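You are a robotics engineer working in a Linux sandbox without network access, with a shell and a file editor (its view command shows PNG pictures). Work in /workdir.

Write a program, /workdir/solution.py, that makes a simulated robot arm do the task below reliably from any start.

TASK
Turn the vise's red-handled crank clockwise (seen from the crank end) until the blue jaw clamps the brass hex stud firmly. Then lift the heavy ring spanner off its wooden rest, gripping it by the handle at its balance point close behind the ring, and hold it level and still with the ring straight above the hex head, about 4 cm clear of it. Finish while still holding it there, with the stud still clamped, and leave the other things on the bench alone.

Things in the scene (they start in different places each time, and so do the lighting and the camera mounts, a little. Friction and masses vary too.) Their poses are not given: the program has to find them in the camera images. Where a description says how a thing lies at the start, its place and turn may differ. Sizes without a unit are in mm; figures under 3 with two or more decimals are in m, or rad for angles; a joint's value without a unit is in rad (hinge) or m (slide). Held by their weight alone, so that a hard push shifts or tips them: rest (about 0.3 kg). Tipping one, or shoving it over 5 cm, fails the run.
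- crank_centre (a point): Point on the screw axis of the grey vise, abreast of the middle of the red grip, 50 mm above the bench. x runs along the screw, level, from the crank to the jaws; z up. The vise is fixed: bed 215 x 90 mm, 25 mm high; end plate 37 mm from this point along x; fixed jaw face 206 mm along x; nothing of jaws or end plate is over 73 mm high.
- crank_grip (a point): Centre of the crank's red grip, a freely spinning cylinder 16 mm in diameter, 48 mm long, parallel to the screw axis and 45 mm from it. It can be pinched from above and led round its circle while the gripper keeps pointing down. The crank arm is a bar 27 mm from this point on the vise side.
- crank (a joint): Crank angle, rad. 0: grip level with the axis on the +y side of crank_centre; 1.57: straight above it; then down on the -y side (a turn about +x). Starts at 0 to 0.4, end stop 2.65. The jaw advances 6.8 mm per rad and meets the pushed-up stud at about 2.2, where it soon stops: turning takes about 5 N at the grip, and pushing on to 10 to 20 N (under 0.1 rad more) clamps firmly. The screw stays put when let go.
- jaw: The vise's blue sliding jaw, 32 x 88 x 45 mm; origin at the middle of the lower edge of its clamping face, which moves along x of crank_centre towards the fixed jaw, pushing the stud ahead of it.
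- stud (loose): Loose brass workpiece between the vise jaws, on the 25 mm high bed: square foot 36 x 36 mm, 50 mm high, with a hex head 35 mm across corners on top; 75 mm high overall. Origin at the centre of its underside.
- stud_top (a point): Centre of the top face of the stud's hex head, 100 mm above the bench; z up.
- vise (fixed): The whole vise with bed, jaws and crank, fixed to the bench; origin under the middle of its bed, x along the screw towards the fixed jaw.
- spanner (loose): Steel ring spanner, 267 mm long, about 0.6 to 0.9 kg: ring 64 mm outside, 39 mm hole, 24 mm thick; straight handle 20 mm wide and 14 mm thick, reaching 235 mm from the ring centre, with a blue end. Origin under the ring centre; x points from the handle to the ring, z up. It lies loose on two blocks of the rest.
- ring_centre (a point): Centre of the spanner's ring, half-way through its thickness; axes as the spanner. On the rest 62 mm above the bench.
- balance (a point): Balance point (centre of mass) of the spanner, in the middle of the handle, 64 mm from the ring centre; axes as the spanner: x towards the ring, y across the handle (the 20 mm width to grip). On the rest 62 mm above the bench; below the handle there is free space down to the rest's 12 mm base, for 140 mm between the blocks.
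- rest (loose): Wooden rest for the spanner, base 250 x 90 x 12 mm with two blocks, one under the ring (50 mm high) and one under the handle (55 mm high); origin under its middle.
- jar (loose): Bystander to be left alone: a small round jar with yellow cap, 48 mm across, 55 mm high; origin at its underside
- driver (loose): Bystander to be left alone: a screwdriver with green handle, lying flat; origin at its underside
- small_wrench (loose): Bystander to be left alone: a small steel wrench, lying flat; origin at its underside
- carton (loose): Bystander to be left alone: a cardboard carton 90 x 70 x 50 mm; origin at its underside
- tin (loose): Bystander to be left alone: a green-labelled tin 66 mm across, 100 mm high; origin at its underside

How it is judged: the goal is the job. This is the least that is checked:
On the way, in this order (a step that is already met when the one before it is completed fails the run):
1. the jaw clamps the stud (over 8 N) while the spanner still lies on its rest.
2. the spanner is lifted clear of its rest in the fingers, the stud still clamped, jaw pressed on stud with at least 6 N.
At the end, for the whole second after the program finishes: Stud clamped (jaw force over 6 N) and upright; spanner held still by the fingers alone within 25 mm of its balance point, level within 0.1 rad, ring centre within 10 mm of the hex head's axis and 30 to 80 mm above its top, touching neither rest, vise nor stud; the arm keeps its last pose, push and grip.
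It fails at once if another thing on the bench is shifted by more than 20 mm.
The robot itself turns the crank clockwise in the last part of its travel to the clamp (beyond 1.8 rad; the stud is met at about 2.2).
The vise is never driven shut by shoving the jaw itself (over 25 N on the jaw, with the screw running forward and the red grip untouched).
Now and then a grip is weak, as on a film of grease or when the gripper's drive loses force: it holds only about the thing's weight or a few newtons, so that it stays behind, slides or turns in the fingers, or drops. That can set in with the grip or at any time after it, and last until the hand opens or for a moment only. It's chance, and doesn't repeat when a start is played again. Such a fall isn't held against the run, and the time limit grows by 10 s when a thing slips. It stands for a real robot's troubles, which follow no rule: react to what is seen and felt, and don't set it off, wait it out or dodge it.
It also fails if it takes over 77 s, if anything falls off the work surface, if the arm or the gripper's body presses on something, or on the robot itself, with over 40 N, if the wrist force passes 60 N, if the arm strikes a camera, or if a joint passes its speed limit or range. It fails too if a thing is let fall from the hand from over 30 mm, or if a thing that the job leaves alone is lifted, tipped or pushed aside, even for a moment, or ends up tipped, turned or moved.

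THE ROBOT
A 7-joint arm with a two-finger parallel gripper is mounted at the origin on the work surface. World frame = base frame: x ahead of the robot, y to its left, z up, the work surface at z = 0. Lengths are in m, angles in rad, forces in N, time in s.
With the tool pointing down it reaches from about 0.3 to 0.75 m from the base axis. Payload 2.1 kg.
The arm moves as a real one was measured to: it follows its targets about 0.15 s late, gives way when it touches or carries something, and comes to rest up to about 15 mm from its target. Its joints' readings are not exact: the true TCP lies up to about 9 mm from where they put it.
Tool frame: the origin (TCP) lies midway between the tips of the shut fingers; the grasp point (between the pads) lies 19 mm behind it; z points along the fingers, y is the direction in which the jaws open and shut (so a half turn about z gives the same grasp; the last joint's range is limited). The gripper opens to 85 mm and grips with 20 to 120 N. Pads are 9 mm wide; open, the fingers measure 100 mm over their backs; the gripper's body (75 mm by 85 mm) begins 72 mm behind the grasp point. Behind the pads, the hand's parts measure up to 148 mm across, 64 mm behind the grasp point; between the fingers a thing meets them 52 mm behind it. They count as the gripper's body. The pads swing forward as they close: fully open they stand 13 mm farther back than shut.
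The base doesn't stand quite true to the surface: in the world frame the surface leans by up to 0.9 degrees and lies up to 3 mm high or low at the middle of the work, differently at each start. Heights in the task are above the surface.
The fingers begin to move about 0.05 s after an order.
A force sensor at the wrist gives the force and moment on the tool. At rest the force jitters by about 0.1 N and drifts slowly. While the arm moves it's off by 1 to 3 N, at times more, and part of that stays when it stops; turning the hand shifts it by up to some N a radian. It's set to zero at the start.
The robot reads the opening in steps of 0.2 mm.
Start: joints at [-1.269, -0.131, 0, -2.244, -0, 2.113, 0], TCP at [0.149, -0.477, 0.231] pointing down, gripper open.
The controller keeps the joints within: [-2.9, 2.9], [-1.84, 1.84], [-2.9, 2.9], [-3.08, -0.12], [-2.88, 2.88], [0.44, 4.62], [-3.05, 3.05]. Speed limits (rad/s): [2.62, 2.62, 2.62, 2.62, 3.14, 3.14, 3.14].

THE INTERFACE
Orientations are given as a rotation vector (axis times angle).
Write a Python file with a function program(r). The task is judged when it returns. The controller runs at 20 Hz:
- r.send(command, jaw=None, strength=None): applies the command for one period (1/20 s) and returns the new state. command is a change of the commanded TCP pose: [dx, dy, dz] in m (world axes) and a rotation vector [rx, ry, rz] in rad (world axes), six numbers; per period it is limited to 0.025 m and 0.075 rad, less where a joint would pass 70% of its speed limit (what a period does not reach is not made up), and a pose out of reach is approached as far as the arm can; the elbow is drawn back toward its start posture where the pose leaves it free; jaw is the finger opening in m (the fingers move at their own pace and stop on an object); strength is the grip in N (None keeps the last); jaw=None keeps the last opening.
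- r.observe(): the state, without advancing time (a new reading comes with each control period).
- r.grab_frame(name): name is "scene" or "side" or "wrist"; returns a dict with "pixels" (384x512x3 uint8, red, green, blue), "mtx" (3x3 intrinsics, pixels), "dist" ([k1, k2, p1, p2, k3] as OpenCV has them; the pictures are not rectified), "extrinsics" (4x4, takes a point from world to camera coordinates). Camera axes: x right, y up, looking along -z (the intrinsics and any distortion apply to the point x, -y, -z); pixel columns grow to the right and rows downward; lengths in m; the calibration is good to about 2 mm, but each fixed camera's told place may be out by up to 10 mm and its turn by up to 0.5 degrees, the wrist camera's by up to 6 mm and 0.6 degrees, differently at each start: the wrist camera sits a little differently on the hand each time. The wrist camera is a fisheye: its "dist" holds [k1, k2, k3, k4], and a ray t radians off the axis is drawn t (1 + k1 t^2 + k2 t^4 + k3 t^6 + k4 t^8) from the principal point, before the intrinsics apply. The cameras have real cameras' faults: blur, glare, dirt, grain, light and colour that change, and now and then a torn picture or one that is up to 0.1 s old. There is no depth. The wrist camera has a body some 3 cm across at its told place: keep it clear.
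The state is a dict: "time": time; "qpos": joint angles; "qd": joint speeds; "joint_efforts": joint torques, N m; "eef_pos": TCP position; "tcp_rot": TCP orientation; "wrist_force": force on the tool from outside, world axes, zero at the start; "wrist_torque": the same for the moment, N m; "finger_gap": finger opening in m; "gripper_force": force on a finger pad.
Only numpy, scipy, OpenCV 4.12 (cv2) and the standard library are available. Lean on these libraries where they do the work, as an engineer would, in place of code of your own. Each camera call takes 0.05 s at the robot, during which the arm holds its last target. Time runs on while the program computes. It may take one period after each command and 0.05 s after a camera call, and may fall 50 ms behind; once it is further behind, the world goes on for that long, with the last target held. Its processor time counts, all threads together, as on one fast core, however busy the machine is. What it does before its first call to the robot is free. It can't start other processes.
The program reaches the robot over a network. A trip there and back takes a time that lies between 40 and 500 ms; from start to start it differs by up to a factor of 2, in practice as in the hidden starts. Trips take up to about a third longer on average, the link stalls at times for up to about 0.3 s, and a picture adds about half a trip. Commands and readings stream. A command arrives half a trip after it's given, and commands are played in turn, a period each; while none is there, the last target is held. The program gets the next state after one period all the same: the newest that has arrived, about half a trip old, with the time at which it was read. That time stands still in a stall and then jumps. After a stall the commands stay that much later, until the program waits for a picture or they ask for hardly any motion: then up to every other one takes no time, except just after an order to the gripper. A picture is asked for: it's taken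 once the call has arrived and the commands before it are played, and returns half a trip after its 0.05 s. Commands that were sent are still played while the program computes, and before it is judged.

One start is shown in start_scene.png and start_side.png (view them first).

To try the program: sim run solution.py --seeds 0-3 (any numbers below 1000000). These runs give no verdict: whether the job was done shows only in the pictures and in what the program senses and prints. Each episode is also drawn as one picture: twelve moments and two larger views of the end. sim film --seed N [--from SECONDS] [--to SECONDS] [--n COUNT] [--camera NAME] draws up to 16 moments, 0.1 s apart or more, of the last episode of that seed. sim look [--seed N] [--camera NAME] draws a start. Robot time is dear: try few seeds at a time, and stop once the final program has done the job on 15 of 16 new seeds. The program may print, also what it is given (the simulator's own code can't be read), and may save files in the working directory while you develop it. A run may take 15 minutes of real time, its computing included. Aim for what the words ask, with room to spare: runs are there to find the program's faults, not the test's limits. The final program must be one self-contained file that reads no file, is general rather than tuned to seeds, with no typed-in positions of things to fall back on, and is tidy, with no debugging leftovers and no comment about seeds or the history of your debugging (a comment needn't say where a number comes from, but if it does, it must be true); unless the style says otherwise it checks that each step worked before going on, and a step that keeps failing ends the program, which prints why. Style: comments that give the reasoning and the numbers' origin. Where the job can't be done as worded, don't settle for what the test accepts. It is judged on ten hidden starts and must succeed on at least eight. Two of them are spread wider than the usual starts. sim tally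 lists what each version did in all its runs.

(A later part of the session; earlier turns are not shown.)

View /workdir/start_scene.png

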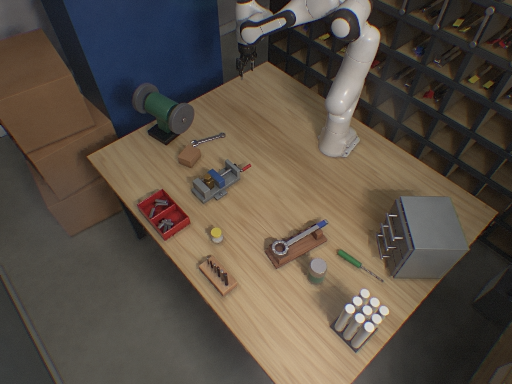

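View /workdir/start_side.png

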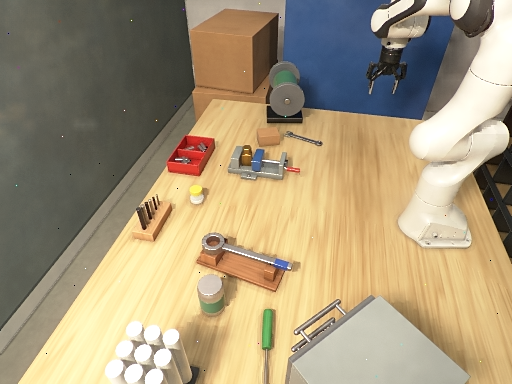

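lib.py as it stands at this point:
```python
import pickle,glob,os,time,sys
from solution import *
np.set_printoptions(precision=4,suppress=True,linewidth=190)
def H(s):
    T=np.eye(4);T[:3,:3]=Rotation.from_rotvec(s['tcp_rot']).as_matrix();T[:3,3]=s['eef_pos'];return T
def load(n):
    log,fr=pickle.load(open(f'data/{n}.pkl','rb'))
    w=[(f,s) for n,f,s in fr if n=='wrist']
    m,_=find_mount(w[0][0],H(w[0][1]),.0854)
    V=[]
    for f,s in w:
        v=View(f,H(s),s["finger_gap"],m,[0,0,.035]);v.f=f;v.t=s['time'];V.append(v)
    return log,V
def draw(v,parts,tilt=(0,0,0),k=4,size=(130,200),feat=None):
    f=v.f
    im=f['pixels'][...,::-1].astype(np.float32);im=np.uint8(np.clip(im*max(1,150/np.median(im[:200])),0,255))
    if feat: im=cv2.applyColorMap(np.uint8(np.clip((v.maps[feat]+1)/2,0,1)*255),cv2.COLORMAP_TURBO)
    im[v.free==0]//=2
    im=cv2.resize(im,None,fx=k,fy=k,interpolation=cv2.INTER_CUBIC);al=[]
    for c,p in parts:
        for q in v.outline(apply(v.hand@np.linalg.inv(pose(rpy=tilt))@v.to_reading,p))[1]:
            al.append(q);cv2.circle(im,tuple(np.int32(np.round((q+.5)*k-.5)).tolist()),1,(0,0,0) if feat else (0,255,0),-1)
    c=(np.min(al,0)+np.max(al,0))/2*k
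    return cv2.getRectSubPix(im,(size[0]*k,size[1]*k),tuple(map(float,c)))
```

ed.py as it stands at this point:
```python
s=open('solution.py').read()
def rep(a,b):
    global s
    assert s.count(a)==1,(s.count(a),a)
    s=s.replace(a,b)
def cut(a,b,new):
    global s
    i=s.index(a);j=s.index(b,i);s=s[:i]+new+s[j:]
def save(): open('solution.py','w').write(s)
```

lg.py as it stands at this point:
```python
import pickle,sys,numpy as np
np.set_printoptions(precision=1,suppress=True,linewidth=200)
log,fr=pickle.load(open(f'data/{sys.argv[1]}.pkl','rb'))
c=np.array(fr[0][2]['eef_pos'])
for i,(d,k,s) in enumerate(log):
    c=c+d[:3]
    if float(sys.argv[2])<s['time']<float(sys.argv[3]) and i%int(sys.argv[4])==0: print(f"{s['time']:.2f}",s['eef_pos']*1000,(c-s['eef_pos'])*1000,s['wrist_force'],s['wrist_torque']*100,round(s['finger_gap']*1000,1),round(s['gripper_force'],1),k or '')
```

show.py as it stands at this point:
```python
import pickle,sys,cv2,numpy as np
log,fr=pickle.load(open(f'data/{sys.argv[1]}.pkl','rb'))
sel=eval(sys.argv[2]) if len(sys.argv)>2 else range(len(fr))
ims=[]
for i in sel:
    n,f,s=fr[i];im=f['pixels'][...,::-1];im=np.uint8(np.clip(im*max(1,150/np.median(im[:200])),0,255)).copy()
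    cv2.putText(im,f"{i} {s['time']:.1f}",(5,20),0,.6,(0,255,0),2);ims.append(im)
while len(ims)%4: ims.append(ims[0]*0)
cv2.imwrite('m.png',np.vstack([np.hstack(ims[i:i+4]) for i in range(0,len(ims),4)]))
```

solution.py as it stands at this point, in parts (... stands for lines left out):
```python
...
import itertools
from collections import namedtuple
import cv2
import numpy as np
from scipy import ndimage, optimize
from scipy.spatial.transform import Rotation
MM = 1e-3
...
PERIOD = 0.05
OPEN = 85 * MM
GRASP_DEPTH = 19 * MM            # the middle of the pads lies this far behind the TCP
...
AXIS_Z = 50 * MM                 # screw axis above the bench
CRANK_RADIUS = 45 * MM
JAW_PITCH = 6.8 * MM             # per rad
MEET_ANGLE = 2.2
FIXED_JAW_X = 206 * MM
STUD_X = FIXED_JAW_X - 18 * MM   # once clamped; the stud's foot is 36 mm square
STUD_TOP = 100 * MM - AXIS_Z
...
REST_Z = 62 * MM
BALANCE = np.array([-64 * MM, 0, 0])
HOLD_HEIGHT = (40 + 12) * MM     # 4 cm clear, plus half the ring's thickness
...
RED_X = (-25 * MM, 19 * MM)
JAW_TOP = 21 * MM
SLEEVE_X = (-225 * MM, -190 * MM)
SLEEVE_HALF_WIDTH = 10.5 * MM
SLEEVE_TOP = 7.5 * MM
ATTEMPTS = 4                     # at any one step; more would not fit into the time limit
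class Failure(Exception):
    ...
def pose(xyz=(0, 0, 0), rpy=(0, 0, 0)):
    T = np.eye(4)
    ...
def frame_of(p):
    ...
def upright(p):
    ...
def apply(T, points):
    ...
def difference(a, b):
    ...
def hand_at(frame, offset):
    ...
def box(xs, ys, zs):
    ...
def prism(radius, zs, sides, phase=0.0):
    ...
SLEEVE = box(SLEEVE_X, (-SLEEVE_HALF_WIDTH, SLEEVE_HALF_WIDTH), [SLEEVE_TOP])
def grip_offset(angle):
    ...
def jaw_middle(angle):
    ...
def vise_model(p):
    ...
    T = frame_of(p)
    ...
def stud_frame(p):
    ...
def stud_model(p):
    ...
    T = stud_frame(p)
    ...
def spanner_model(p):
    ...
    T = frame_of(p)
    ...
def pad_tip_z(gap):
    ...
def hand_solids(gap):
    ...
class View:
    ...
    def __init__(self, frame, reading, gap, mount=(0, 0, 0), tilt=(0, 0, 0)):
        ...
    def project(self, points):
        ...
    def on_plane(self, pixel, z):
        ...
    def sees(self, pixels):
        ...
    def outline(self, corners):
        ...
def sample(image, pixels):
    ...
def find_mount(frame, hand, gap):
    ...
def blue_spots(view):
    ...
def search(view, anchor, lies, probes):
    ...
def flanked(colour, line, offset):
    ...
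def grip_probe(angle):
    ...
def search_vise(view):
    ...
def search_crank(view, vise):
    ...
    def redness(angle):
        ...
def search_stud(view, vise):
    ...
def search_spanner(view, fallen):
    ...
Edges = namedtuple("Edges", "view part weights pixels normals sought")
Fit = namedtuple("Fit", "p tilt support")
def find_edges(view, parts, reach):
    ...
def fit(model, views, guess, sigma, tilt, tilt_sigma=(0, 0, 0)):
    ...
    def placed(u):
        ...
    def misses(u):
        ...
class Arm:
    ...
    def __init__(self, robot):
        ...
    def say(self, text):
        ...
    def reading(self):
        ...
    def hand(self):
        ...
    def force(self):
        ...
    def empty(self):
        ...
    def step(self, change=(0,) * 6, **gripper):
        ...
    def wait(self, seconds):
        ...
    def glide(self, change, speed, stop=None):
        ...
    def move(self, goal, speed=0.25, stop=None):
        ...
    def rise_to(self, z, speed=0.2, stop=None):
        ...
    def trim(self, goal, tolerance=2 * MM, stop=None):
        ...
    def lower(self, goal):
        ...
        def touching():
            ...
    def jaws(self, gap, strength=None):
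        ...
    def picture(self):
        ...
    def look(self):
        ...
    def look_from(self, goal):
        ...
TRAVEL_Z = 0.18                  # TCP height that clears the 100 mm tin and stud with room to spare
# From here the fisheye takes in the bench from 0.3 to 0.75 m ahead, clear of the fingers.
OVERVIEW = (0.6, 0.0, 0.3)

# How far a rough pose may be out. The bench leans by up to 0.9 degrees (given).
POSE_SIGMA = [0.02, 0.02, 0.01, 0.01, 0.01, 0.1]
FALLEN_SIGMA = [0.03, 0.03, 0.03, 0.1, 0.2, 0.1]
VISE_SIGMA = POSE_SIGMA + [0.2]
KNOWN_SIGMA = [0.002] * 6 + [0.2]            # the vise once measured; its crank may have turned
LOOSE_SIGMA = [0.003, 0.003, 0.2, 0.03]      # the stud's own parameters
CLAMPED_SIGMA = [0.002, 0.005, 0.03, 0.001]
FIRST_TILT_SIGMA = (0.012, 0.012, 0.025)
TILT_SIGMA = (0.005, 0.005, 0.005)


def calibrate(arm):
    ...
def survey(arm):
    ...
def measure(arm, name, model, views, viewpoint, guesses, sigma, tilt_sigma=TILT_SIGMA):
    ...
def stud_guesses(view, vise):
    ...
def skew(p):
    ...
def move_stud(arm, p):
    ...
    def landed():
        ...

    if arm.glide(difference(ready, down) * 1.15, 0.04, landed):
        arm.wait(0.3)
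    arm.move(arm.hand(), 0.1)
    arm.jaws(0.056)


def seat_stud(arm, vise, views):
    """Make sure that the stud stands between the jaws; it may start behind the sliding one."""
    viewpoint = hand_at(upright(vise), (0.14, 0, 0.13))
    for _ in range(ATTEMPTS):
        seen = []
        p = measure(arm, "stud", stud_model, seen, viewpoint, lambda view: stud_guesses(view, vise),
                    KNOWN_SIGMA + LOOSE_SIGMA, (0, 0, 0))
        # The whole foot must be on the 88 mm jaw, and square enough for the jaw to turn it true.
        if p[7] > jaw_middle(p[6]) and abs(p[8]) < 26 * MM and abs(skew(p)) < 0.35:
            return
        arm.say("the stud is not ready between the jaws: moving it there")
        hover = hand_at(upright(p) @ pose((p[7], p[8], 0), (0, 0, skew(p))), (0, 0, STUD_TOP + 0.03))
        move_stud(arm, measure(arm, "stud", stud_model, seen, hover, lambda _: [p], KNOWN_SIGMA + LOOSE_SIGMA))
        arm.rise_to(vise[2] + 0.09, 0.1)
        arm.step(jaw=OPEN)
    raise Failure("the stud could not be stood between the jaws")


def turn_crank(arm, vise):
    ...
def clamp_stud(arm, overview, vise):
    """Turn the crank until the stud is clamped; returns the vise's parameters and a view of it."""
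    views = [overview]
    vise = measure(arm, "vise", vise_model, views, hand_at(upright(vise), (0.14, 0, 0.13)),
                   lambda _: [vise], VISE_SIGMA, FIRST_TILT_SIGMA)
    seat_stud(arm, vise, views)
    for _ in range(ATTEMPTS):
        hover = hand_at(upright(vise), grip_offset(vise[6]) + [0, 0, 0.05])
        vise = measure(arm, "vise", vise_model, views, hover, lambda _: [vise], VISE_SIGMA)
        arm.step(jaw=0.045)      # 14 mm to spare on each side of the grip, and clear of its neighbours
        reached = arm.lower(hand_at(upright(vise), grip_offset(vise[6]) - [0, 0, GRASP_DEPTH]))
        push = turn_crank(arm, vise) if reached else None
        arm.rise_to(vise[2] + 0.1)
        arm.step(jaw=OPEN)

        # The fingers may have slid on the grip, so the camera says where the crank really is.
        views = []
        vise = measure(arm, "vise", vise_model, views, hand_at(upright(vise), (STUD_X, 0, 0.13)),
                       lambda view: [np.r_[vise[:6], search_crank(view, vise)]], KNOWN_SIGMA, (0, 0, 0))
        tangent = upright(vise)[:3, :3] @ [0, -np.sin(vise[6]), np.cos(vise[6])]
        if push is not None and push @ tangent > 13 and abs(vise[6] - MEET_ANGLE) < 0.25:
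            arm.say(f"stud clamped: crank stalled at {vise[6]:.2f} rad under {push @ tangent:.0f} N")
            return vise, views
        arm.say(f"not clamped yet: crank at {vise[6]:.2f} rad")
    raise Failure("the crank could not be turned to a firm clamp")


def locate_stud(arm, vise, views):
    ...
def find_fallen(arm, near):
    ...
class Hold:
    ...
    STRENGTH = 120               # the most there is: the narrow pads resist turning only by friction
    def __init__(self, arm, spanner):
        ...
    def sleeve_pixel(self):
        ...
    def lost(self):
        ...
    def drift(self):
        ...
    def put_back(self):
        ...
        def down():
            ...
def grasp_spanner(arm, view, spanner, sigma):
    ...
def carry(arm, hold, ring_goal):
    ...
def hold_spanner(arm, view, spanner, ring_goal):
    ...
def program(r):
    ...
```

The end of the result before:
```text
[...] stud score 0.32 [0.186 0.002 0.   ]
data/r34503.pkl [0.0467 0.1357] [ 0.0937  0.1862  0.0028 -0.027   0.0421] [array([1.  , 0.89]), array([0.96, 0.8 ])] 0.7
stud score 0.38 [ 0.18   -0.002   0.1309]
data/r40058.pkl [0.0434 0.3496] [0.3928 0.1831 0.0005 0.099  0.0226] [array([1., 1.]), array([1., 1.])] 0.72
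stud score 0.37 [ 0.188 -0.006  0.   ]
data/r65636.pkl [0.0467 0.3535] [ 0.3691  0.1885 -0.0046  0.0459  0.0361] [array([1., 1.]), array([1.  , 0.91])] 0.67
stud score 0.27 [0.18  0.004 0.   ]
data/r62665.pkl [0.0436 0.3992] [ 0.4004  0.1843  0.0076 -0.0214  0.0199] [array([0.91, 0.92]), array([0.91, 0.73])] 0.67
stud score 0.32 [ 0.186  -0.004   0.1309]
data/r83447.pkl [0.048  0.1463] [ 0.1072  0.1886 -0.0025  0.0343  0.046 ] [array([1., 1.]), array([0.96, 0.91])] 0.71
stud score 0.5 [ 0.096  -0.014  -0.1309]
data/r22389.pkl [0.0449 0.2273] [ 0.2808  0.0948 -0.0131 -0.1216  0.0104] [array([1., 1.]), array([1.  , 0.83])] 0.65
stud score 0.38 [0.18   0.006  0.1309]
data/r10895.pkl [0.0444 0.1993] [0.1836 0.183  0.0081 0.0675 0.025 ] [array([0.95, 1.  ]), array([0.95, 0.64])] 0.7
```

```bash
cd /workdir; cat > probe.py <<'E'


_hs = hold_spanner
def hold_spanner(arm, view, spanner, goal):
    _hs(arm, view, spanner, goal)
    for n in ("scene", "side"): arm.robot.grab_frame(n)
    z = arm.wait(.3); p0 = arm.hand()[:3, 3]; h0 = arm.hand()
    d = lambda: ((arm.hand()[:3, 3] - p0) @ goal[:3, :3] / MM).round(1)
    n = 0
    for i in range(90):
        e = difference(arm.hand(), h0); e[2] = 0
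        arm.step(np.r_[0, 0, -.0011, 0, 0, 0] + .12 * e)
        n = n + 1 if arm.force()[2] - z[2] > 3 else 0
        if n > 1 or d()[2] < -52: break
    arm.say(f"PROBE contact after {d()}")
    last = np.zeros(2)
    if d()[2] > -50:
        for i in range(120):
            q = i / 120 * .018 * np.array([np.cos(i * .25), np.sin(i * .25)])
            arm.step(np.r_[q - last, 0.00015 * (arm.force()[2] - z[2] - 3), 0, 0, 0]); last = q
            if d()[2] < -47: break
        arm.say(f"PROBE spiral {i} at {d()}")
E
cat solution.py probe.py rec.py > dev.py; (sim run dev.py --seeds 30-30;sim run dev.py --seeds 39-39) | grep -v "drawn\|printed\|score"
```

```text
seed 30: ran (62.68 s, 1.92 s of it while the program computed)
  peaks (forces smoothed over 0.04 s; joint_speed as a share of its limit): {'wrist_N': 17.43, 'joint_speed': 0.42}
      7.2 s  vise [ 440  256   46   -2   -2 -183  197] [0.98 0.91] [12. -5. 33.]
      9.0 s  stud [ 440  255   46   -2   -2 -183  190   95  -13 -165   18] [0.88 0.98 0.96 1.  ] [12. -5. 33.]
      9.0 s  the stud is not ready between the jaws: moving it there
     11.4 s  stud [ 440  256   48   -2   -3 -183  173   95  -13 -146    0] [0.86 0.96 0.9  1.  ] [15. -0. 33.]
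     23.2 s  stud [ 440  255   46   -2   -2 -183  242  178   -4 1561    8] [1.   0.98 1.   1.  ] [15. -0. 33.]
     25.1 s  vise [ 442  259   40   -1   -2 -197  462] [0.96 0.91] [19.  2. 36.]
     35.5 s  vise [ 440  258   45   -1   -2 -197 2290] [0.94 0.98] [19.  2. 36.]
     35.5 s  stud clamped: crank stalled at 2.29 rad under 17 N
     36.9 s  stud [ 440  257   47   -4  -16 -192 2280  189   -4   -8    3] [0.91 0.97 1.   1.  ] [19.  0. 35.]
     41.0 s  spanner [ 715 -142   66    0   -8 -270] [0.95 0.98 0.97 1.  ] [23. -3. 34.]
     42.8 s  spanner [ 715 -142   67    0  -18 -269] [0.87 0.96 0.98 0.96] [23. -2. 34.]
     46.4 s  sleeve [278.   63.8] [ 2.2 -0.8 -1.4] [0.91] F [-0.4  0.5  1.1] 119
     47.5 s  sleeve [278.   63.8] [ 2.4 -0.8 -1.6] [0.91] F [ 0.1 -0.1 -7. ] 118
     52.8 s  sleeve [277.9  63.9] [ 2.2 -0.8 -1.4] [0.89] F [ 0.2  0.2 -6.9] 118
     53.3 s  sleeve [277.9  63.9] [ 2.3 -0.8 -1.6] [0.89] F [ 0.2  0.3 -6.9] 118
     53.3 s  holding the ring over the stud, 2.1 mm from its measured axis
     56.4 s  PROBE contact after [  0.9   0.8 -39.3]
     60.7 s  PROBE spiral 85 at [ -2.2   4.8 -47.6]
    saved r22389
1 run
seed 39: ran (62.23 s, 2.02 s of it while the program computed)
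  peaks (forces smoothed over 0.04 s; joint_speed as a share of its limit): {'wrist_N': 21.76, 'joint_speed': 0.45}
      6.5 s  vise [ 486 -260   44    3    4  -74  474] [0.86 0.93] [19.  3. 43.]
      7.4 s  stud [ 486 -260   44    3    4  -74  483   97    0 -270   19] [0.94 0.96 0.96 1.  ] [19.  3. 43.]
      7.4 s  the stud is not ready between the jaws: moving it there
      9.1 s  stud [ 486 -262   48    3    4  -73  434   97    1 -285   26] [0.86 0.91 0.9  0.91] [12.  5. 45.]
     21.1 s  stud [ 486 -261   45    3    4  -74  447  181    2 1545   13] [0.97 1.   0.95 1.  ] [12.  5. 45.]
     23.0 s  vise [ 486 -259   42    3   13  -86  619] [0.87 0.85] [ 9.  5. 42.]
     33.5 s  vise [ 485 -259   47    3   13  -86 2337] [1.   0.96] [ 9.  5. 42.]
     33.5 s  stud clamped: crank stalled at 2.34 rad under 21 N
     35.1 s  stud [ 485 -261   49    1   -3  -76 2307  189    2    7    3] [0.92 0.93 0.96 1.  ] [ 8.  4. 41.]
     38.9 s  spanner [ 664  102   66    3  -11 -184] [1.   0.99 0.97 1.  ] [18. -3. 32.]
     41.2 s  spanner [ 663  103   68    6  -18 -184] [0.99 0.99 0.99 1.  ] [23. -8. 31.]
     44.7 s  sleeve [282.2  54.5] [ 0.5 -1.5 -0.8] [0.89] F [-0.9  0.2  1.4] 118
     45.9 s  sleeve [282.   54.6] [ 0.8 -1.4 -1.1] [0.93] F [-0.5  0.2 -6.1] 118
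     50.9 s  sleeve [282.1  54.6] [ 1.1 -1.1 -2.1] [0.93] F [-0.6  0.3 -6.1] 118
     51.4 s  sleeve [282.1  54.6] [ 1.1 -1.3 -2.1] [0.93] F [-0.3  0.5 -5.9] 118
     52.7 s  sleeve [282.1  54.6] [ 1.1 -1.2 -2.1] [0.95] F [-0.4  0.7 -6. ] 118
     53.2 s  sleeve [282.1  54.6] [ 1.2 -1.3 -2.2] [0.95] F [-0.4  0.4 -6. ] 118
     53.2 s  holding the ring over the stud, 1.0 mm from its measured axis
     56.2 s  PROBE contact after [  0.1  -0.1 -41.4]
     60.3 s  PROBE spiral 80 at [  0.4   1.1 -47.4]
    saved r48662
1 run
```

```bash
cd /workdir; cat > t8.py <<'E'
from lib import *
import solution as S
fe=S.find_edges
for fn in sorted(glob.glob('data/r*.pkl'),key=os.path.getmtime):
    log,V=load(fn[5:-4])
    i=[k for k,l in enumerate(log) if l[1].get('strength')==80][0];t0=log[i][2]['time']
    z=np.array([l[2]['eef_pos'][2] for l in log[i+9:i+85]]);a0=np.arcsin((.045-(z.max()-z[0]))/.045)
    hov=[v for v in V if v.t<t0][-1];import io,contextlib
    with contextlib.redirect_stdout(io.StringIO()): p=search_vise(V[1])
    r=fit(vise_model,V[1:3],p,VISE_SIGMA,[0,0,.035],FIRST_TILT_SIGMA)
    o=[]
    def run(vs,sig=VISE_SIGMA,ts=TILT_SIGMA,r=r):
        q=fit(vise_model,vs,r.p,sig,r.tilt,ts);o.append(f"a {q.p[6]-a0:5.2f} z {q.p[2]*1000:.0f} gz {(q.p[2]+.045*np.sin(q.p[6]))*1000:.0f} y {q.p[1]*1000:.0f} r{q.p[3]*1000:3.0f} p{q.p[4]*1000:3.0f}|")
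    run([V[1],V[2],hov]);run([V[2],hov])
    S.find_edges=lambda v,p,r:[e for e in fe(v,p,r) if v is not V[1] or e.part==0]
    run([V[1],V[2],hov]);S.find_edges=fe
    print(fn[5:11],f"a0 {a0:.2f} first {r.p[6]-a0:5.2f}",*o)
E
python3 t8.py
```

```text
r89963 a0 0.05 first  0.05 a  0.12 z 45 gz 53 y 157 r -6 p -1| a  0.19 z 44 gz 54 y 157 r -5 p  1| a  0.20 z 43 gz 54 y 157 r -5 p  1|
r59454 a0 0.13 first  0.06 a  0.14 z 42 gz 54 y -183 r  1 p  6| a  0.22 z 40 gz 56 y -182 r  1 p  7| a  0.20 z 40 gz 55 y -183 r  1 p  7|
r88482 a0 0.25 first  0.02 a  0.12 z 46 gz 62 y 301 r -0 p -3| a  0.16 z 45 gz 63 y 302 r  2 p -1| a  0.16 z 45 gz 63 y 302 r  2 p -1|
r34503 a0 0.01 first  0.13 a  0.26 z 43 gz 55 y -301 r  0 p  5| a  0.41 z 41 gz 59 y -299 r  1 p  8| a  0.37 z 40 gz 57 y -300 r  1 p  6|
r40058 a0 0.33 first  0.02 a  0.12 z 42 gz 62 y 149 r -1 p  6| a  0.13 z 43 gz 63 y 149 r  0 p  6| a  0.12 z 42 gz 62 y 149 r  1 p  7|
r65636 a0 0.20 first  0.15 a  0.31 z 44 gz 66 y 245 r  0 p  7| a  0.33 z 44 gz 67 y 246 r -1 p  8| a  0.34 z 43 gz 67 y 246 r -1 p  8|
r62665 a0 0.31 first  0.09 a  0.23 z 42 gz 65 y 194 r -3 p 11| a  0.24 z 42 gz 65 y 194 r -2 p 11| a  0.24 z 41 gz 65 y 194 r -2 p 10|
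r83447 a0 0.10 first  0.04 a  0.18 z 45 gz 57 y -107 r  3 p  1| a  0.34 z 41 gz 60 y -105 r  3 p  4| a  0.29 z 41 gz 58 y -106 r  3 p  2|
r10895 a0 0.15 first  0.05 a  0.14 z 43 gz 56 y 198 r -5 p  1| a  0.18 z 43 gz 57 y 199 r -5 p  3| a  0.18 z 42 gz 56 y 199 r -4 p  3|
r22389 a0 0.29 first -0.09 a  0.18 z 40 gz 60 y 259 r -2 p -2| a  0.19 z 41 gz 61 y 259 r -1 p  1| a  0.17 z 40 gz 60 y 259 r -0 p -0|
r48662 a0 0.38 first  0.09 a  0.24 z 43 gz 69 y -259 r  4 p 13| a  0.28 z 42 gz 70 y -258 r  3 p 15| a  0.27 z 41 gz 69 y -258 r  3 p 15|
```

```bash
cd /workdir; python3 - <<'E'
from ed import *
rep('''        hover = hand_at(upright(vise), grip_offset(vise[6]) + [0, 0, 0.05])
        vise = measure(arm, "vise", vise_model, views, hover, lambda _: [vise], VISE_SIGMA)
''','''        # From just above it only the grip shows, which corrects its place but says nothing of angles.
        hover = hand_at(upright(vise), grip_offset(vise[6]) + [0, 0, 0.05])
        vise = measure(arm, "crank", lambda p: vise_model(p)[:1], [], hover, lambda _: [vise],
                       [0.003] * 3 + [0] * 4, (0, 0, 0))
''')
rep('''    views = [overview]
    vise = measure(arm, "vise", vise_model, views, hand_at''','''    vise = measure(arm, "vise", vise_model, [overview], hand_at''')
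rep("seat_stud(arm, vise, views)\n    for","seat_stud(arm, vise)\n    for")
rep("def seat_stud(arm, vise, views)","def seat_stud(arm, vise)")
rep("KNOWN_SIGMA = [0.002] * 6 + [0.2] ","KNOWN_SIGMA = [0.003] * 6 + [0.2] ")
save()
E
cat > inj.py <<'E'


# fault injection: (strength that arms it, periods after that order, periods open, opening)
class _Inj:
    def __init__(s, r, plan): s.r = r; s.plan = list(plan); s.t = None
    def observe(s): return s.r.observe()
    def grab_frame(s, n): return s.r.grab_frame(n)
    def send(s, c, **k):
        if s.plan and s.t is None and k.get("strength") == s.plan[0][0]: s.t = 0
        if s.t is not None:
            _, at, n, gap = s.plan[0]; s.t += 1
            if s.t == at: k["jaw"] = gap; print("INJECT", s.r.observe()["time"])
            if s.t == at + n: k["jaw"] = 0; s.t = None; s.plan.pop(0)
        return s.r.send(c, **k)
_p0 = program
def program(r): _p0(_Inj(r, PLAN))
E
run(){ (cat solution.py; echo "PLAN=$2"; cat inj.py rec.py) > dev$1.py; sim run dev$1.py --seeds $1-$1 | grep -v "drawn\|printed\|vise score\|stud score\|^1 run"; }
run 31 "[(80,12,22,.03),(120,72,6,.035)]"; run 34 "[(120,115,6,.035)]"; run 37 "[(120,75,2,.021)]"
```

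```text
seed 31: ran (60.26 s, 2.02 s of it while the program computed)
  peaks (forces smoothed over 0.04 s; joint_speed as a share of its limit): {'wrist_N': 28.26, 'joint_speed': 0.46}
    spanner score 0.73
      6.2 s  vise [ 429 -166   45    0    0  379  130] [1.   0.82] [ 6. -2. 36.]
      8.0 s  stud [ 429 -166   45    0    0  378  178  183    4 1646   30] [1.   0.64 1.   1.  ] [ 6. -2. 36.]
     10.2 s  crank [ 433 -167   46    0    0  379  130] [0.9] [ 6. -2. 36.]
    INJECT 13.0917
     18.1 s  vise [ 427 -165   43    0    0  379  193] [1.   0.67] [ 6. -2. 36.]
     18.1 s  not clamped yet: crank at 0.19 rad
     19.8 s  crank [ 433 -167   43    0    0  379  193] [0.92] [ 6. -2. 36.]
     30.4 s  vise [ 427 -166   47    0    0  380 2260] [0.85 0.77] [ 6. -2. 36.]
     30.4 s  stud clamped: crank stalled at 2.26 rad under 20 N
     32.1 s  stud [ 428 -167   50   -4   -9  389 2271  189    1   12    4] [0.88 0.59 0.96 1.  ] [ 5. -2. 33.]
     34.7 s  spanner [ 634  109   65    4  -12 -252] [0.95 0.93 0.9  0.98] [11. -6. 29.]
     37.0 s  spanner [ 634  109   66    9  -19 -250] [0.92 0.9  0.95 0.95] [12. -7. 26.]
     40.5 s  sleeve [284.7  53.2] [-0.3 -2.   0.4] [0.93] F [-1.7 -0.3  2.3] 119
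     41.7 s  sleeve [284.7  53.5] [-0.1 -2.1  0.6] [0.9] F [-0.2 -0.1 -7.1] 118
    INJECT 43.3917
     44.1 s  the spanner slipped
    spanner score 0.72
     48.6 s  spanner [562   8  15 -38 -51 300] [1.   0.98 1.   0.96] [10. -8. 29.]
     50.3 s  spanner [562   9  16 -17 -59 303] [0.97 0.9  1.   0.97] [14. -6. 27.]
     53.5 s  sleeve [280.3  65.1] [1.4 0.3 0.7] [0.93] F [ 0.3  0.9 -0.2] 121
     54.9 s  sleeve [280.5  64.9] [ 1.4  0.2 -0. ] [0.9] F [-0.7 -0.4 -7.1] 120
     57.8 s  sleeve [280.6  64.9] [ 2.3  0.6 -2.3] [0.89] F [-0.7 -0.1 -7.5] 120
     58.3 s  sleeve [280.6  64.9] [ 2.3  0.5 -2.3] [0.86] F [-0.7 -0.2 -7.4] 120
     58.3 s  holding the ring over the stud, 0.2 mm from its measured axis
    saved r67555
seed 34: ran (52.59 s, 2.05 s of it while the program computed)
  peaks (forces smoothed over 0.04 s; joint_speed as a share of its limit): {'wrist_N': 28.85, 'joint_speed': 0.45}
    spanner score 0.84
      7.2 s  vise [421 171  38   0   0  56 196] [0.95 0.93] [ 4. -3. 37.]
      9.1 s  stud [421 171  39   0  -1  56 254 191  10  -9  44] [1.   1.   0.96 1.  ] [ 4. -3. 37.]
     11.1 s  crank [423 171  41   0   0  56 196] [0.98] [ 4. -3. 37.]
     22.0 s  vise [ 418  170   45    0    0   57 2262] [1.   0.91] [ 4. -3. 37.]
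     22.0 s  stud clamped: crank stalled at 2.26 rad under 24 N
     23.5 s  stud [ 419  170   47   -4  -14   61 2252  189    9    3    4] [0.92 0.9  0.96 1.  ] [ 6. -4. 38.]
     26.2 s  spanner [693 -44  62  -1  -6 312] [0.93 0.99 0.98 0.98] [  9. -12.  37.]
     28.5 s  spanner [694 -43  62   0 -14 313] [0.87 0.97 0.99 0.97] [ 10. -11.  36.]
     32.3 s  sleeve [271.3  61.5] [ 3.3  2.1 -0.3] [0.69] F [-0.4  0.   1.3] 119
     33.6 s  sleeve [271.3  61.5] [ 3.5  2.1 -0.7] [0.69] F [ 0.1 -0.  -7.1] 118
    INJECT 37.2917
     38.2 s  sleeve [270.5  58. ] [0.  2.5 0. ] [0.07] F [ 0.1  0.2 -0.2] 0
     38.7 s  sleeve [270.6  58. ] [0.  2.4 0. ] [0.07] F [-0.2  0.2 -0.1] 0
     38.7 s  the spanner slipped
    spanner score 0.48
     42.3 s  spanner [ 604  187  103 -188 -206   76] [0.76 0.45 0.29 0.85] [ 6. -5. 38.]
     43.8 s  spanner [606 190  89 -31 -82  81] [0.92 0.43 0.34 0.92] [11. -8. 41.]
     46.8 s  sleeve [271.5  60.3] [0.2 2.1 0.6] [0.76] F [-0.5  0.3  0.8] 118
     48.0 s  sleeve [271.4  60.3] [0.3 2.1 0.4] [0.74] F [-0.9  0.5 -7.2] 118
     50.1 s  sleeve [271.6  60.1] [ 0.5  2.1 -0.7] [0.77] F [-0.2 -0.  -6.8] 118
     50.6 s  sleeve [271.6  60.1] [ 0.6  2.1 -0.8] [0.79] F [-0.1  0.1 -6.7] 118
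     50.6 s  holding the ring over the stud, 0.7 mm from its measured axis
    saved r38428
seed 37: ran (61.25 s, 2.37 s of it while the program computed)
  peaks (forces smoothed over 0.04 s; joint_speed as a share of its limit): {'wrist_N': 23.64, 'joint_speed': 0.46}
    spanner score 0.49
      6.3 s  vise [ 438 -185   49   -1    2  561  305] [0.98 0.99] [ 9.  2. 38.]
      8.1 s  stud [ 438 -186   49   -1    2  561  277  181   10   -7   16] [0.94 0.96 0.95 1.  ] [ 9.  2. 38.]
     10.0 s  crank [ 442 -185   50   -1    2  561  305] [0.92] [ 9.  2. 38.]
     20.1 s  vise [ 438 -186   51   -1    2  562 2238] [1.   0.91] [ 9.  2. 38.]
     20.1 s  stud clamped: crank stalled at 2.24 rad under 19 N
     21.6 s  stud [ 440 -188   51   -3   -2  581 2186  189    9  -13    4] [0.91 0.95 0.98 1.  ] [ 7.  4. 34.]
     25.5 s  spanner [ 651  277   58    3  -11 -333] [0.91 0.91 1.   0.83] [14.  2. 33.]
     27.1 s  spanner [ 651  277   59    6  -17 -329] [0.93 0.91 0.99 0.94] [15.  2. 29.]
     30.6 s  sleeve [275.   59.2] [-0.7 -0.4 -1.5] [0.82] F [-0.6 -0.8  1.2] 118
     31.9 s  sleeve [275.1  59.3] [-0.7 -0.6 -1. ] [0.82] F [ 0.1 -0.1 -7. ] 117
    INJECT 33.7083
     34.1 s  the spanner slipped
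    spanner score 0.72
     37.5 s  spanner [635  93  14  23 -64  75] [0.92 0.96 1.   1.  ] [10.  1. 34.]
     39.1 s  spanner [635  95  12  14 -43  73] [0.97 0.98 1.   0.99] [17. -1. 39.]
     42.4 s  sleeve [272.   72.1] [ 0.9  1.1 -2.7] [0.77] F [ 0.4 -1.7  0.8] 121
     43.5 s  sleeve [272.1  72.3] [ 1.5  0.9 -1.5] [0.77] F [-0.1 -0.7 -6.9] 120
     44.1 s  the spanner slipped
    spanner score 0.73
     47.7 s  spanner [637  92  14   9 -69  68] [0.97 0.96 1.   1.  ] [10.  2. 34.]
     49.3 s  spanner [637  93  13   2 -42  66] [0.97 0.97 0.99 1.  ] [16. -1. 38.]
     52.5 s  sleeve [272.5  72.2] [ 1.2  0.9 -2.9] [0.82] F [ 0.4 -1.5  0.8] 121
     53.7 s  sleeve [272.5  72.2] [ 2.   0.7 -2.5] [0.73] F [ 0.4 -0.9 -6.7] 120
     58.8 s  sleeve [272.6  72.5] [ 1.6  0.9 -3.4] [0.75] F [ 0.7 -0.6 -6.7] 120
     59.2 s  sleeve [272.6  72.5] [ 1.6  0.9 -3.4] [0.75] F [ 0.6 -0.4 -6.8] 120
     59.2 s  holding the ring over the stud, 1.0 mm from its measured axis
    saved r64818
```

```bash
cd /workdir; python3 lg.py r38428 13 19.8 3 | cut -c1-110; echo; python3 lg.py r64818 43.2 44.6 1 | cut -c1-110; python3 show.py r38428 "[4,5,11,13,14,15,16,19]"
```

View /workdir/m.png

```text
13.15 [416.9 213.4  31.9] [ 6.8  2.3 -1.4] [-0.2  0.2 -0.1] [4.  4.8 0.2] 44.9 0.0 
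13.30 [418.2 213.3  32.4] [ 5.5  2.3 -1.9] [ 0.2  0.1 -0.1] [ 3.2  3.7 -0.7] 44.9 0.0 {'jaw': 0, 'strength': 8
13.45 [418.6 213.3  32.3] [ 5.2  2.3 -1.8] [ 0.2  0.1 -0. ] [ 3.8  5.9 -1.7] 40.2 0.0 
13.60 [418.4 213.6  32.1] [ 5.3  2.1 -1.6] [-4.7 13.7  0.3] [464.3 170.9  -6.7] 18.0 9.2 
13.75 [418.6 215.8  32.4] [ 5.1 -0.1 -1.9] [-4.7  1.4  4.3] [ 53.3 142.9  -5.6] 12.2 82.5 
13.90 [418.6 215.8  32.4] [ 4.2 -1.1  3.9] [-3.8  0.3  4.1] [  6.6 119.6  -4.9] 12.2 82.4 
14.05 [418.6 215.8  32.4] [ 2.8 -2.5 12.5] [-4.   0.6  4. ] [ 12.5 124.5  -4.8] 12.2 82.5 
14.20 [418.8 215.8  32.8] [ 1.2 -3.7 19.8] [-4.3  0.8 -3.5] [ 28.1 124.   -6.4] 12.2 81.6 
14.35 [418.8 215.8  33.9] [-0.1 -4.8 23.7] [-3.2  1.8 -7.1] [53.6 95.1 -2.8] 12.2 81.2 
14.50 [418.9 214.9  39.4] [-1.2 -5.3 22.4] [-2.9  1.3 -7. ] [38.4 89.8 -4.1] 12.2 81.2 
14.64 [419.  213.2  45.6] [-2.1 -6.2 20.2] [-1.6  1.  -7.1] [27.4 65.7 -0.9] 12.2 81.1 
14.80 [419.2 211.   50.6] [-2.8 -7.4 18.8] [-1.5  1.3 -7.3] [30.7 40.9  4.9] 12.2 81.1 
14.95 [419.4 208.8  54.5] [-3.2 -8.9 18.1] [-1.   1.5 -6.9] [43.5 33.6  6.8] 12.2 81.1 
15.10 [419.6 206.2  58.1] [ -3.3 -10.5  17.3] [-0.9  1.8 -7.2] [56.7 29.5 10.8] 12.2 81.1 
15.21 [419.8 204.1  60.7] [ -3.4 -12.9  17.1] [-0.5  2.4 -7.3] [66.1 26.6 15. ] 12.2 81.2 
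15.21 [419.8 204.1  60.7] [ -3.3 -17.4  19.1] [-0.5  2.4 -7.3] [66.1 26.6 15. ] 12.2 81.2 
15.55 [420.2 197.7  66.5] [ -3.5 -16.   14.9] [ 0.4  2.6 -7.1] [73.5 -0.2 17.9] 12.2 81.2 
15.70 [420.3 197.   67. ] [ -3.2 -20.4  15.6] [-0.5  4.  -6. ] [103.6  27.7  17. ] 12.2 81.3 
15.85 [420.5 194.2  68.8] [ -3.2 -22.5  15.1] [-0.3  4.5 -5.8] [117.4  34.2  14.9] 12.2 81.3 
16.00 [420.8 189.7  71.3] [ -3.4 -22.8  13.5] [-0.3  4.4 -5.7] [132.2  34.7  14.9] 12.2 81.3 
16.15 [421.2 185.2  73.1] [ -3.6 -23.5  12.1] [-0.8  5.1 -5.3] [139.2  34.   13.3] 12.2 81.3 
16.30 [421.5 180.6  74.5] [ -3.7 -24.   10.5] [-0.4  5.2 -5.9] [148.6  31.6  13.6] 12.2 81.3 
16.45 [421.8 176.   75.4] [ -3.9 -24.5   8.4] [-0.4  5.8 -5.8] [157.7  27.4  15.3] 12.2 81.3 
16.60 [422.1 171.2  75.8] [ -3.8 -24.6   6.3] [ 0.5  6.4 -5.9] [173.3  12.4  14. ] 12.2 81.2 
16.75 [422.4 166.3  75.7] [ -3.6 -24.6   3.9] [ 0.6  6.9 -6.3] [189.   -4.   14.3] 12.2 81.2 
16.90 [422.6 161.8  75.1] [ -3.  -24.5   1.3] [ 1.7  8.2 -6.4] [210.2 -18.8  11.9] 12.2 81.3 
17.05 [422.8 157.5  74.2] [ -2.  -24.2  -1.8] [  4.7   9.6 -10.4] [ 265.6 -107.8   13.8] 12.2 80.8 
17.20 [422.9 154.1  73.1] [  0.5 -23.8  -7.2] [  6.   11.  -12.5] [ 311.3 -149.1   12.2] 12.2 80.7 
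17.35 [423.1 150.6  71.7] [  2.8 -22.9 -12.4] [ 4.6 11.9 -9.7] [ 314.8 -122.9   11.7] 12.2 81.0 
17.50 [423.4 146.9  69.7] [  4.5 -21.5 -16.7] [ 3.5 10.9 -6.2] [299.9 -84.6  11.3] 12.2 81.4 
17.65 [423.7 142.6  66.7] [  5.6 -19.4 -18.9] [ 1.1  9.  -2.1] [251.4 -26.8  11.4] 12.2 81.9 
17.80 [423.7 141.8  66. ] [  5.1 -20.8 -20.1] [-3.3 10.7  8.2] [297.7 102.6  10.9] 12.2 83.0 
17.95 [423.7 141.7  65.8] [  3.9 -22.4 -20.2] [-5.6 12.3 13.6] [335.  165.5  11.6] 12.2 83.6 
18.10 [423.7 141.5  65.5] [  1.9 -23.4 -18.1] [-7.7 13.5 19.1] [371.3 227.5  11.6] 12.2 84.2 
18.25 [423.7 141.4  65.4] [  1.4 -21.5 -15.7] [-8.2 14.5 21.8] [398.  248.4  12.6] 12.2 84.5 
18.40 [423.6 141.4  65.3] [  3.1 -12.3 -10.3] [-8.6 15.2 23.1] [423.2 256.6  12.5] 12.2 84.7 
18.55 [423.6 141.3  65.4] [ 5.1 -2.  -4.3] [-6.8 16.  19.7] [450.7 203.4  10.3] 12.2 84.3 
18.70 [423.7 141.6  65.5] [ 5.9  2.3 -1.8] [-5.5 12.7 17.2] [357.2 172.9   9.5] 12.2 84.0 
18.85 [423.7 142.1  65.7] [ 5.9  1.8 -2.1] [-4.   5.1 11.5] [142.  117.1  10.2] 12.2 83.3 
19.00 [423.9 142.7  66.1] [ 5.7  1.2 -2.4] [-4.9 -1.1  9.3] [-32.3 147.7   7.9] 12.2 83.1 
19.15 [423.8 142.9  66. ] [ 5.8  0.9 -2.3] [0.4 0.3 0. ] [3.9 0.2 1. ] 18.0 0.0 
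19.30 [423.7 143.4  65.1] [ 5.8  0.5 -1.5] [ 0.1  0.3 -0.2] [3.9 4.7 0.6] 40.5 0.0 
19.45 [424.1 143.2  64.8] [ 5.5  0.6 -1.1] [ 0.2  0.4 -0.2] [3.8 5.2 0.3] 44.9 0.0 
19.60 [424.2 143.2  64.8] [5.4 0.6 3.3] [ 0.2  0.3 -0.1] [ 3.   3.9 -0.1] 44.9 0.0 
19.75 [424.2 143.3  64.8] [ 5.4  0.6 23.7] [ 0.2  0.3 -0.2] [ 1.4  5.  -0.9] 44.9 0.0 

43.22 [568.   88.1  22.9] [-5.5  0.1 10.7] [-0.1 -0.7 -6. ] [-1.6 16.9 -0.4] 14.0 120.1 
43.27 [567.9  88.1  24.2] [-5.3  0.2  9.3] [ 0.1 -0.5 -5.8] [ 2.3 18.4  0.6] 14.0 120.1 
43.32 [567.6  88.   24.5] [-5.1  0.2  9. ] [ 0.4 -0.5 -5.8] [ 1.8 18.2  0.2] 14.0 120.1 
43.58 [565.3  87.6  23. ] [-2.8  0.6 10.6] [ 0.1 -0.7 -6.7] [-0.1 20.7  0.3] 14.0 120.1 
43.62 [565.3  87.7  23. ] [-2.8  0.6 10.6] [ 0.4 -0.6 -6.7] [ 1.4 17.8 -0.2] 14.0 120.1 
43.67 [565.3  87.6  23. ] [-2.8  0.6 11.3] [ 0.4 -0.8 -6.8] [ 2.4 20.6 -1.2] 14.0 120.1 
43.73 [565.3  87.6  23. ] [-2.8  0.6 13.3] [ 0.3 -0.7 -6.8] [ 2.6 18.3  0.7] 14.0 120.1 
43.77 [565.3  87.6  23. ] [-2.8  0.6 16.7] [ 0.3 -0.6 -6.8] [ 0.6 17.   0.4] 14.0 120.1 
43.83 [565.4  87.6  23. ] [-2.8  0.6 21.3] [ 0.2 -0.8 -6.8] [ 0.1 19.3  1. ] 14.0 120.1 
43.88 [565.3  87.6  23. ] [-2.8  0.6 27.1] [ 0.3 -0.8 -6.5] [ 2.  18.7  0.6] 14.0 120.1 
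43.92 [565.4  87.6  23. ] [-2.8  0.6 33.8] [ 0.1 -0.7 -7.1] [-0.4 19.9 -0.3] 14.0 120.1 
43.98 [565.6  87.7  23.5] [-3.1  0.5 41. ] [ 0.1 -0.9 -7.7] [-0.5 21.   1. ] 14.0 120.1 
44.02 [566.2  87.8  25.1] [-3.6  0.5 47.7] [ 0.1 -0.6 -6.2] [ 8.2 17.   2.6] 14.0 118.4 
44.08 [567.1  87.9  28.5] [-4.6  0.3 53.1] [ 0.3 -1.2 -5. ] [ 0.8 14.  -3.8] 12.4 118.7 
44.12 [568.5  88.1  34.3] [-6.   0.1 56.5] [ 0.5 -0.7 -1.1] [ 3.2 14.2 -1.4] 2.6 0.0 
44.17 [570.4  88.4  42.9] [-7.9 -0.2 47.9] [ 0.5  0.4 -0.5] [ 5.  10.1  0.8] 0.0 0.0 {'jaw': 0.085}
44.23 [571.8  88.6  53.1] [-9.3 -0.4 38.8] [ 0.4 -0.8  0.5] [ 2.8  8.8 -1.8] 0.0 0.0 
44.27 [572.6  88.6  64.1] [-10.   -0.4  31.1] [ 0.5 -0.6  0.2] [2.2 8.9 1.2] 0.0 0.0 
44.33 [572.6  88.6  75.2] [-10.1  -0.4  25.3] [-0.  -0.6 -0.8] [2.9 9.9 1.3] 4.7 0.0 
44.38 [572.   88.5  85. ] [-9.4 -0.3 22.6] [ 0.1 -0.2  2. ] [ 3.3 11.  -0.6] 12.2 0.0 
44.42 [571.   88.4  92.2] [-8.5 -0.1 23.9] [ 0.1 -1.1  1.3] [ 1.9 10.7  1.1] 19.7 0.0 
44.48 [570.1  88.3  96.4] [-7.6 -0.1 29. ] [ 0.4 -0.4  1.3] [ 2.7  9.8 -1.1] 27.1 0.0 
44.52 [569.4  88.2  98.7] [-6.9  0.  36.7] [ 0.2 -0.1  0.7] [ 2.1 14.1 -2.6] 34.6 0.0 
44.58 [568.9  88.1 100.4] [-6.4  0.1 44.9] [ 0.  -0.4  0.1] [ 3.9 13.6  0.9] 42.1 0.0
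```

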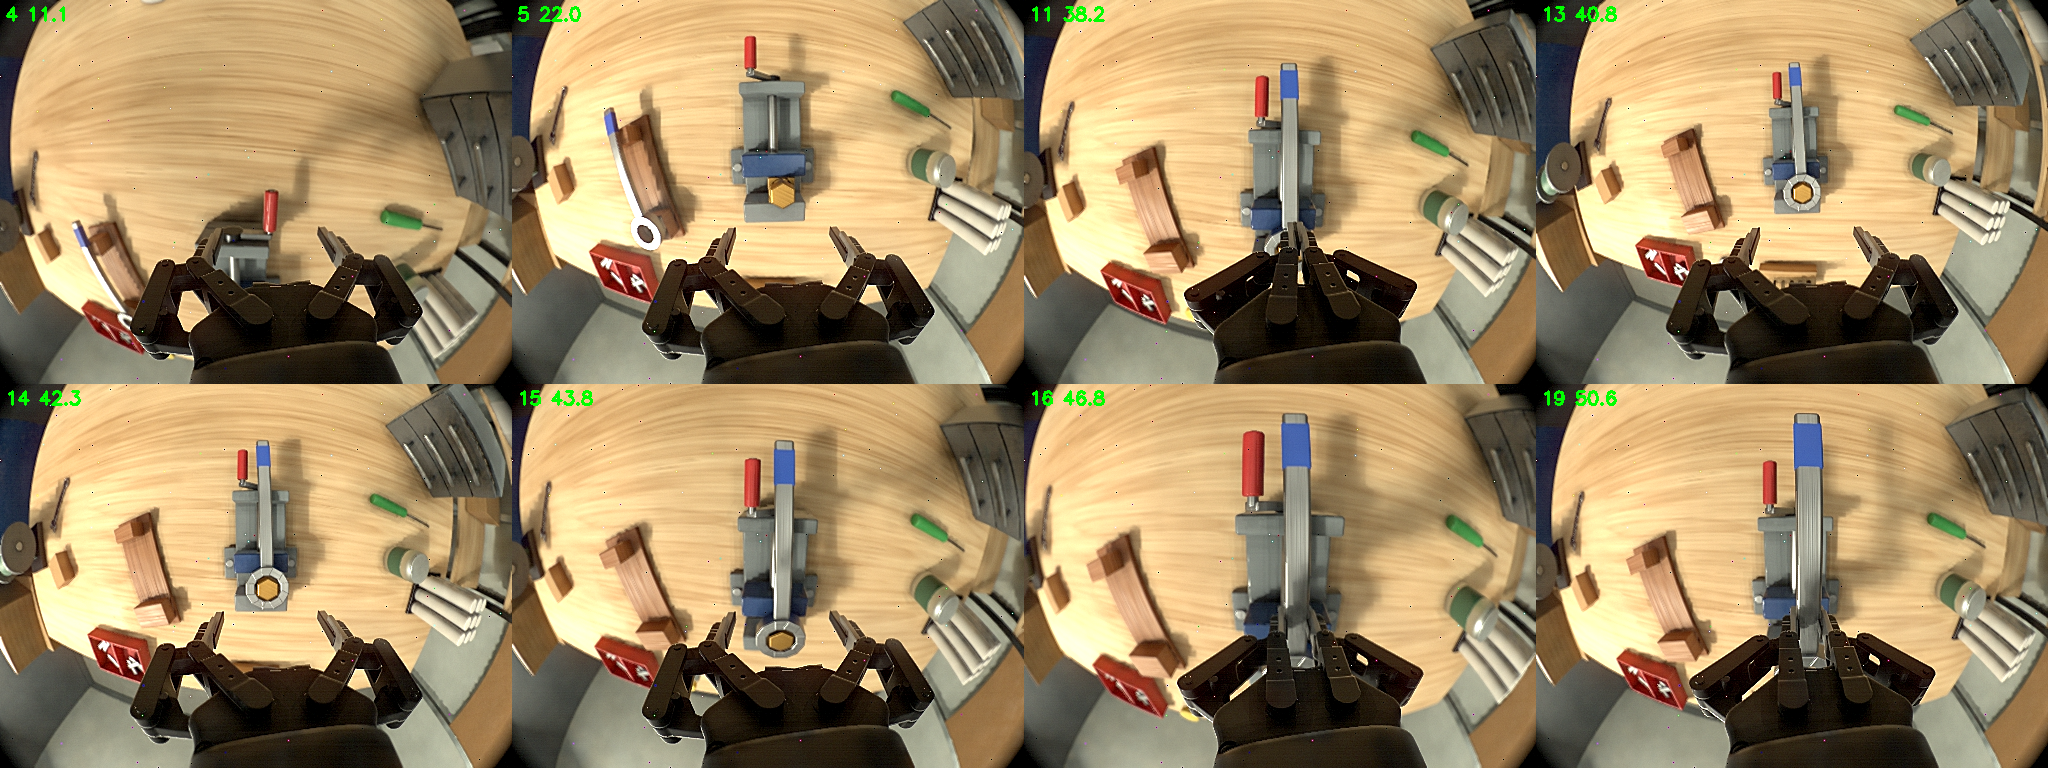

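```bash
cd /workdir; python3 lg.py r64818 39.8 42.4 2 | cut -c1-110; python3 - <<'E'
import pickle,numpy as np
log,fr=pickle.load(open('data/r67555.pkl','rb'))
print([(round(l[2]['time'],1),round(np.linalg.norm(l[2]['wrist_force']))) for l in log if np.linalg.norm(l[2]['wrist_force'])>14])
E
```

```text
39.86 [566.8  87.8  51. ] [  3.3   1.2 -20.2] [ 0.3 -0.6  0.1] [ 2.   9.3 -0.9] 44.9 0.0 
39.96 [565.4  87.6  48. ] [  5.2   1.7 -27.9] [ 0.4 -0.8  0.7] [1.7 9.4 1.6] 44.9 0.0 
40.06 [564.3  87.6  40.6] [  7.    2.  -30.7] [ 0.3 -1.2  0.4] [3.3 9.6 0.6] 44.9 0.0 
40.16 [563.3  87.8  29.5] [  8.4   2.1 -28.5] [ 0.5 -1.2  0.8] [0.9 9.2 0.3] 44.9 0.0 
40.26 [562.2  87.9  17.1] [  9.9   2.2 -22.6] [-0.2  0.4 -0.5] [ 3.2 10.6  1.4] 44.9 0.0 
40.32 [561.7  87.9  10.3] [ 10.6   2.3 -19.3] [ 0.4 -0.4 -0.7] [ 3.3 10.5 -0.4] 44.9 0.0 
40.46 [562.5  88.2  -0.5] [ 9.7  2.  -9. ] [-13.8  -2.3  21.5] [-104.   439.6  -43.3] 44.9 10.4 
40.56 [563.6  88.7  -0.4] [ 6.2  1.  -6.8] [-8.5 -2.2 17.9] [-80.4 273.3 -25.9] 44.9 9.4 
40.66 [563.7  88.7  -0.3] [ 1.3  0.  -2.4] [-9.1 -2.7 13.9] [-97.8 269.9 -25.4] 44.9 6.9 
40.76 [563.6  88.7  -0.3] [-1.1 -0.4 -0.1] [-8.8 -2.4 14.1] [-84.3 266.8 -25.8] 44.9 7.0 
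40.86 [563.5  88.7  -0.2] [-1.  -0.4  2.8] [-4.6 -1.8  8.1] [-51.1 151.8 -13.8] 44.9 4.1 
40.96 [563.5  88.7  -0.2] [-0.9 -0.4  3.7] [-3.  -1.5  6.3] [-39.9 106.1  -8.8] 44.9 3.1 
41.06 [563.5  88.7  -0.1] [-1.  -0.4  3.6] [-2.6 -1.1  3.1] [-23.9  93.8  -7.6] 44.9 1.5 
41.16 [563.5  88.7  -0. ] [-1.  -0.4  3.6] [-1.3 -0.9  1.8] [-15.7  57.8  -3.2] 44.9 0.9 
41.26 [563.5  88.7  -0.1] [-1.  -0.4  3.6] [-1.2 -1.   1.8] [-15.4  59.   -4.2] 44.9 0.9 
41.36 [563.5  88.7  -0. ] [-1.  -0.5  3.6] [-1.2 -0.9  2. ] [-13.7  59.1  -5.1] 44.9 0.9 {'jaw': 0, 'strength'
41.46 [563.5  88.7  -0.1] [-1.  -0.4  3.6] [-1.1 -0.9  1.7] [-14.9  57.7  -2.1] 44.9 0.9 
41.56 [564.7  86.1   1.4] [-2.2  2.1  2.1] [ 0.3 -2.4  1.1] [-36.2   8.4  -0.7] 32.8 0.5 
41.65 [565.2  86.2   2.2] [-2.7  2.1  1.3] [-0.8 -7.8  9.6] [-268.6   25.6   -2.7] 19.2 14.0 
41.76 [565.5  86.2   2.9] [-2.9  2.   0.6] [ 0.3 -1.5  1. ] [-23.9  14.8   0.7] 14.0 121.1 
41.85 [565.5  86.3   2.9] [-2.9  2.   0.6] [ 0.3 -1.5  0.7] [-28.8  10.1  -0.2] 14.0 121.1 
41.96 [565.5  86.2   2.9] [-2.9  2.   0.6] [ 0.3 -1.6  0.7] [-30.3  10.2   0. ] 14.0 121.1 
42.06 [565.4  86.2   2.9] [-2.9  2.   0.6] [ 0.4 -1.6  0.7] [-29.6  10.2   0.2] 14.0 121.1 
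42.16 [565.4  86.3   2.9] [-2.9  2.   0.6] [ 0.3 -1.6  0.7] [-30.9   9.8   1.1] 14.0 121.1 
[(26.4, 16), (26.5, 16), (26.5, 16), (26.6, 18), (26.6, 18), (26.7, 19), (26.7, 19), (26.8, 20), (26.8, 20), (26.9, 20), (26.9, 20), (27.0, 20), (27.0, 20), (27.1, 20), (27.1, 19), (27.2, 18), (27.2, 17), (27.3, 16), (51.6, 68), (52.8, 17)]
```

```bash
cd /workdir; cat > t9.py <<'E'
from lib import *
import io,contextlib
for fn in sorted(glob.glob('data/r*.pkl'),key=os.path.getmtime)[1:]:
    log,V=load(fn[5:-4])
    i=[l[2]['time'] for l in log if l[1].get('strength')==120]
    if not i: continue
    pre=[v for v in V if v.t<i[0]];sv=pre[-3];hv=pre[-4];fin=V[-2]
    with contextlib.redirect_stdout(io.StringIO()): p=search_vise(V[1])
    r=fit(vise_model,V[1:3],p,VISE_SIGMA,[0,0,.035],FIRST_TILT_SIGMA);p=r.p;p[6]=2.26
    r=fit(vise_model,[hv,sv],p,VISE_SIGMA,r.tilt,TILT_SIGMA);p=r.p
    o=[]
    for v in(sv,fin):
        cv2.fillPoly(v.free,[np.int32(v.outline(apply(v.hand,box((-.18,0),(-.013,.013),(-.03,-.01))))[1])],0)
        cv2.fillPoly(v.free,[np.int32(v.outline(apply(v.hand,box((-.015,.02),(-.06,.06),(-.06,0))))[1])],0)
        def m(d):
            q=p.copy();q[:3]+=upright(p)[:3,:3]@d;return vise_model(q)
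        o.append(fit(m,[v],np.zeros(3),[.005,.005,.002],r.tilt))
    print(fn[5:11],((o[1].p-o[0].p)*1000).round(1),o[1].support.round(2),'hand diff',(difference(sv.hand,fin.hand)*1000).round())
E
python3 t9.py
```

```text
r59454 [ 0.1 -0.2 -0. ] [0.92 0.  ] hand diff [  6.   7.   8.  15. -23.  14.]
r88482 [0.3 0.3 0.1] [0.92 0.  ] hand diff [  3.  -4.   8.  -1. -32.  -7.]
r34503 [ 0.1 -0.1  0.1] [0.9 0. ] hand diff [  3.   4.   9. -12. -22.  24.]
r40058 [-0.  -0.  -0.2] [1. 0.] hand diff [ 1. -1.  2. 10. 13. -3.]
r65636 [0.7 1.2 0.9] [0.92 0.  ] hand diff [  3.  -4.   9.   2. -33.  17.]
r62665 [0.1 0.  0.1] [0.85 0.  ] hand diff [  2.   4.   8.  20. -20.  15.]
r83447 [-0.3  0.1 -0.4] [0.85 0.  ] hand diff [  1.  -6.   6. -11. -17. -17.]
r10895 [-0.5  0.1  0.3] [0.92 0.  ] hand diff [ 3. 10.  5.  4. -7.  4.]
r22389 [0.  1.4 1. ] [0.96 0.  ] hand diff [ 0. -6.  8.  5. -5. -5.]
r48662 [0.4 0.2 0.1] [0.88 0.  ] hand diff [  2.   0.   8. -12. -23.   9.]
r67555 [ 0.4 -0.1  0.2] [0.82 0.  ] hand diff [ -4.  -0.  16. -16. -21.   9.]
r38428 [0.5 0.  0.2] [0.83 0.  ] hand diff [ -0.   9.   7. -12. -49.  -7.]
r64818 [ 0.3 -0.4  0.4] [0.82 0.  ] hand diff [ -8.   6.  14. -20. -12.  26.]
```

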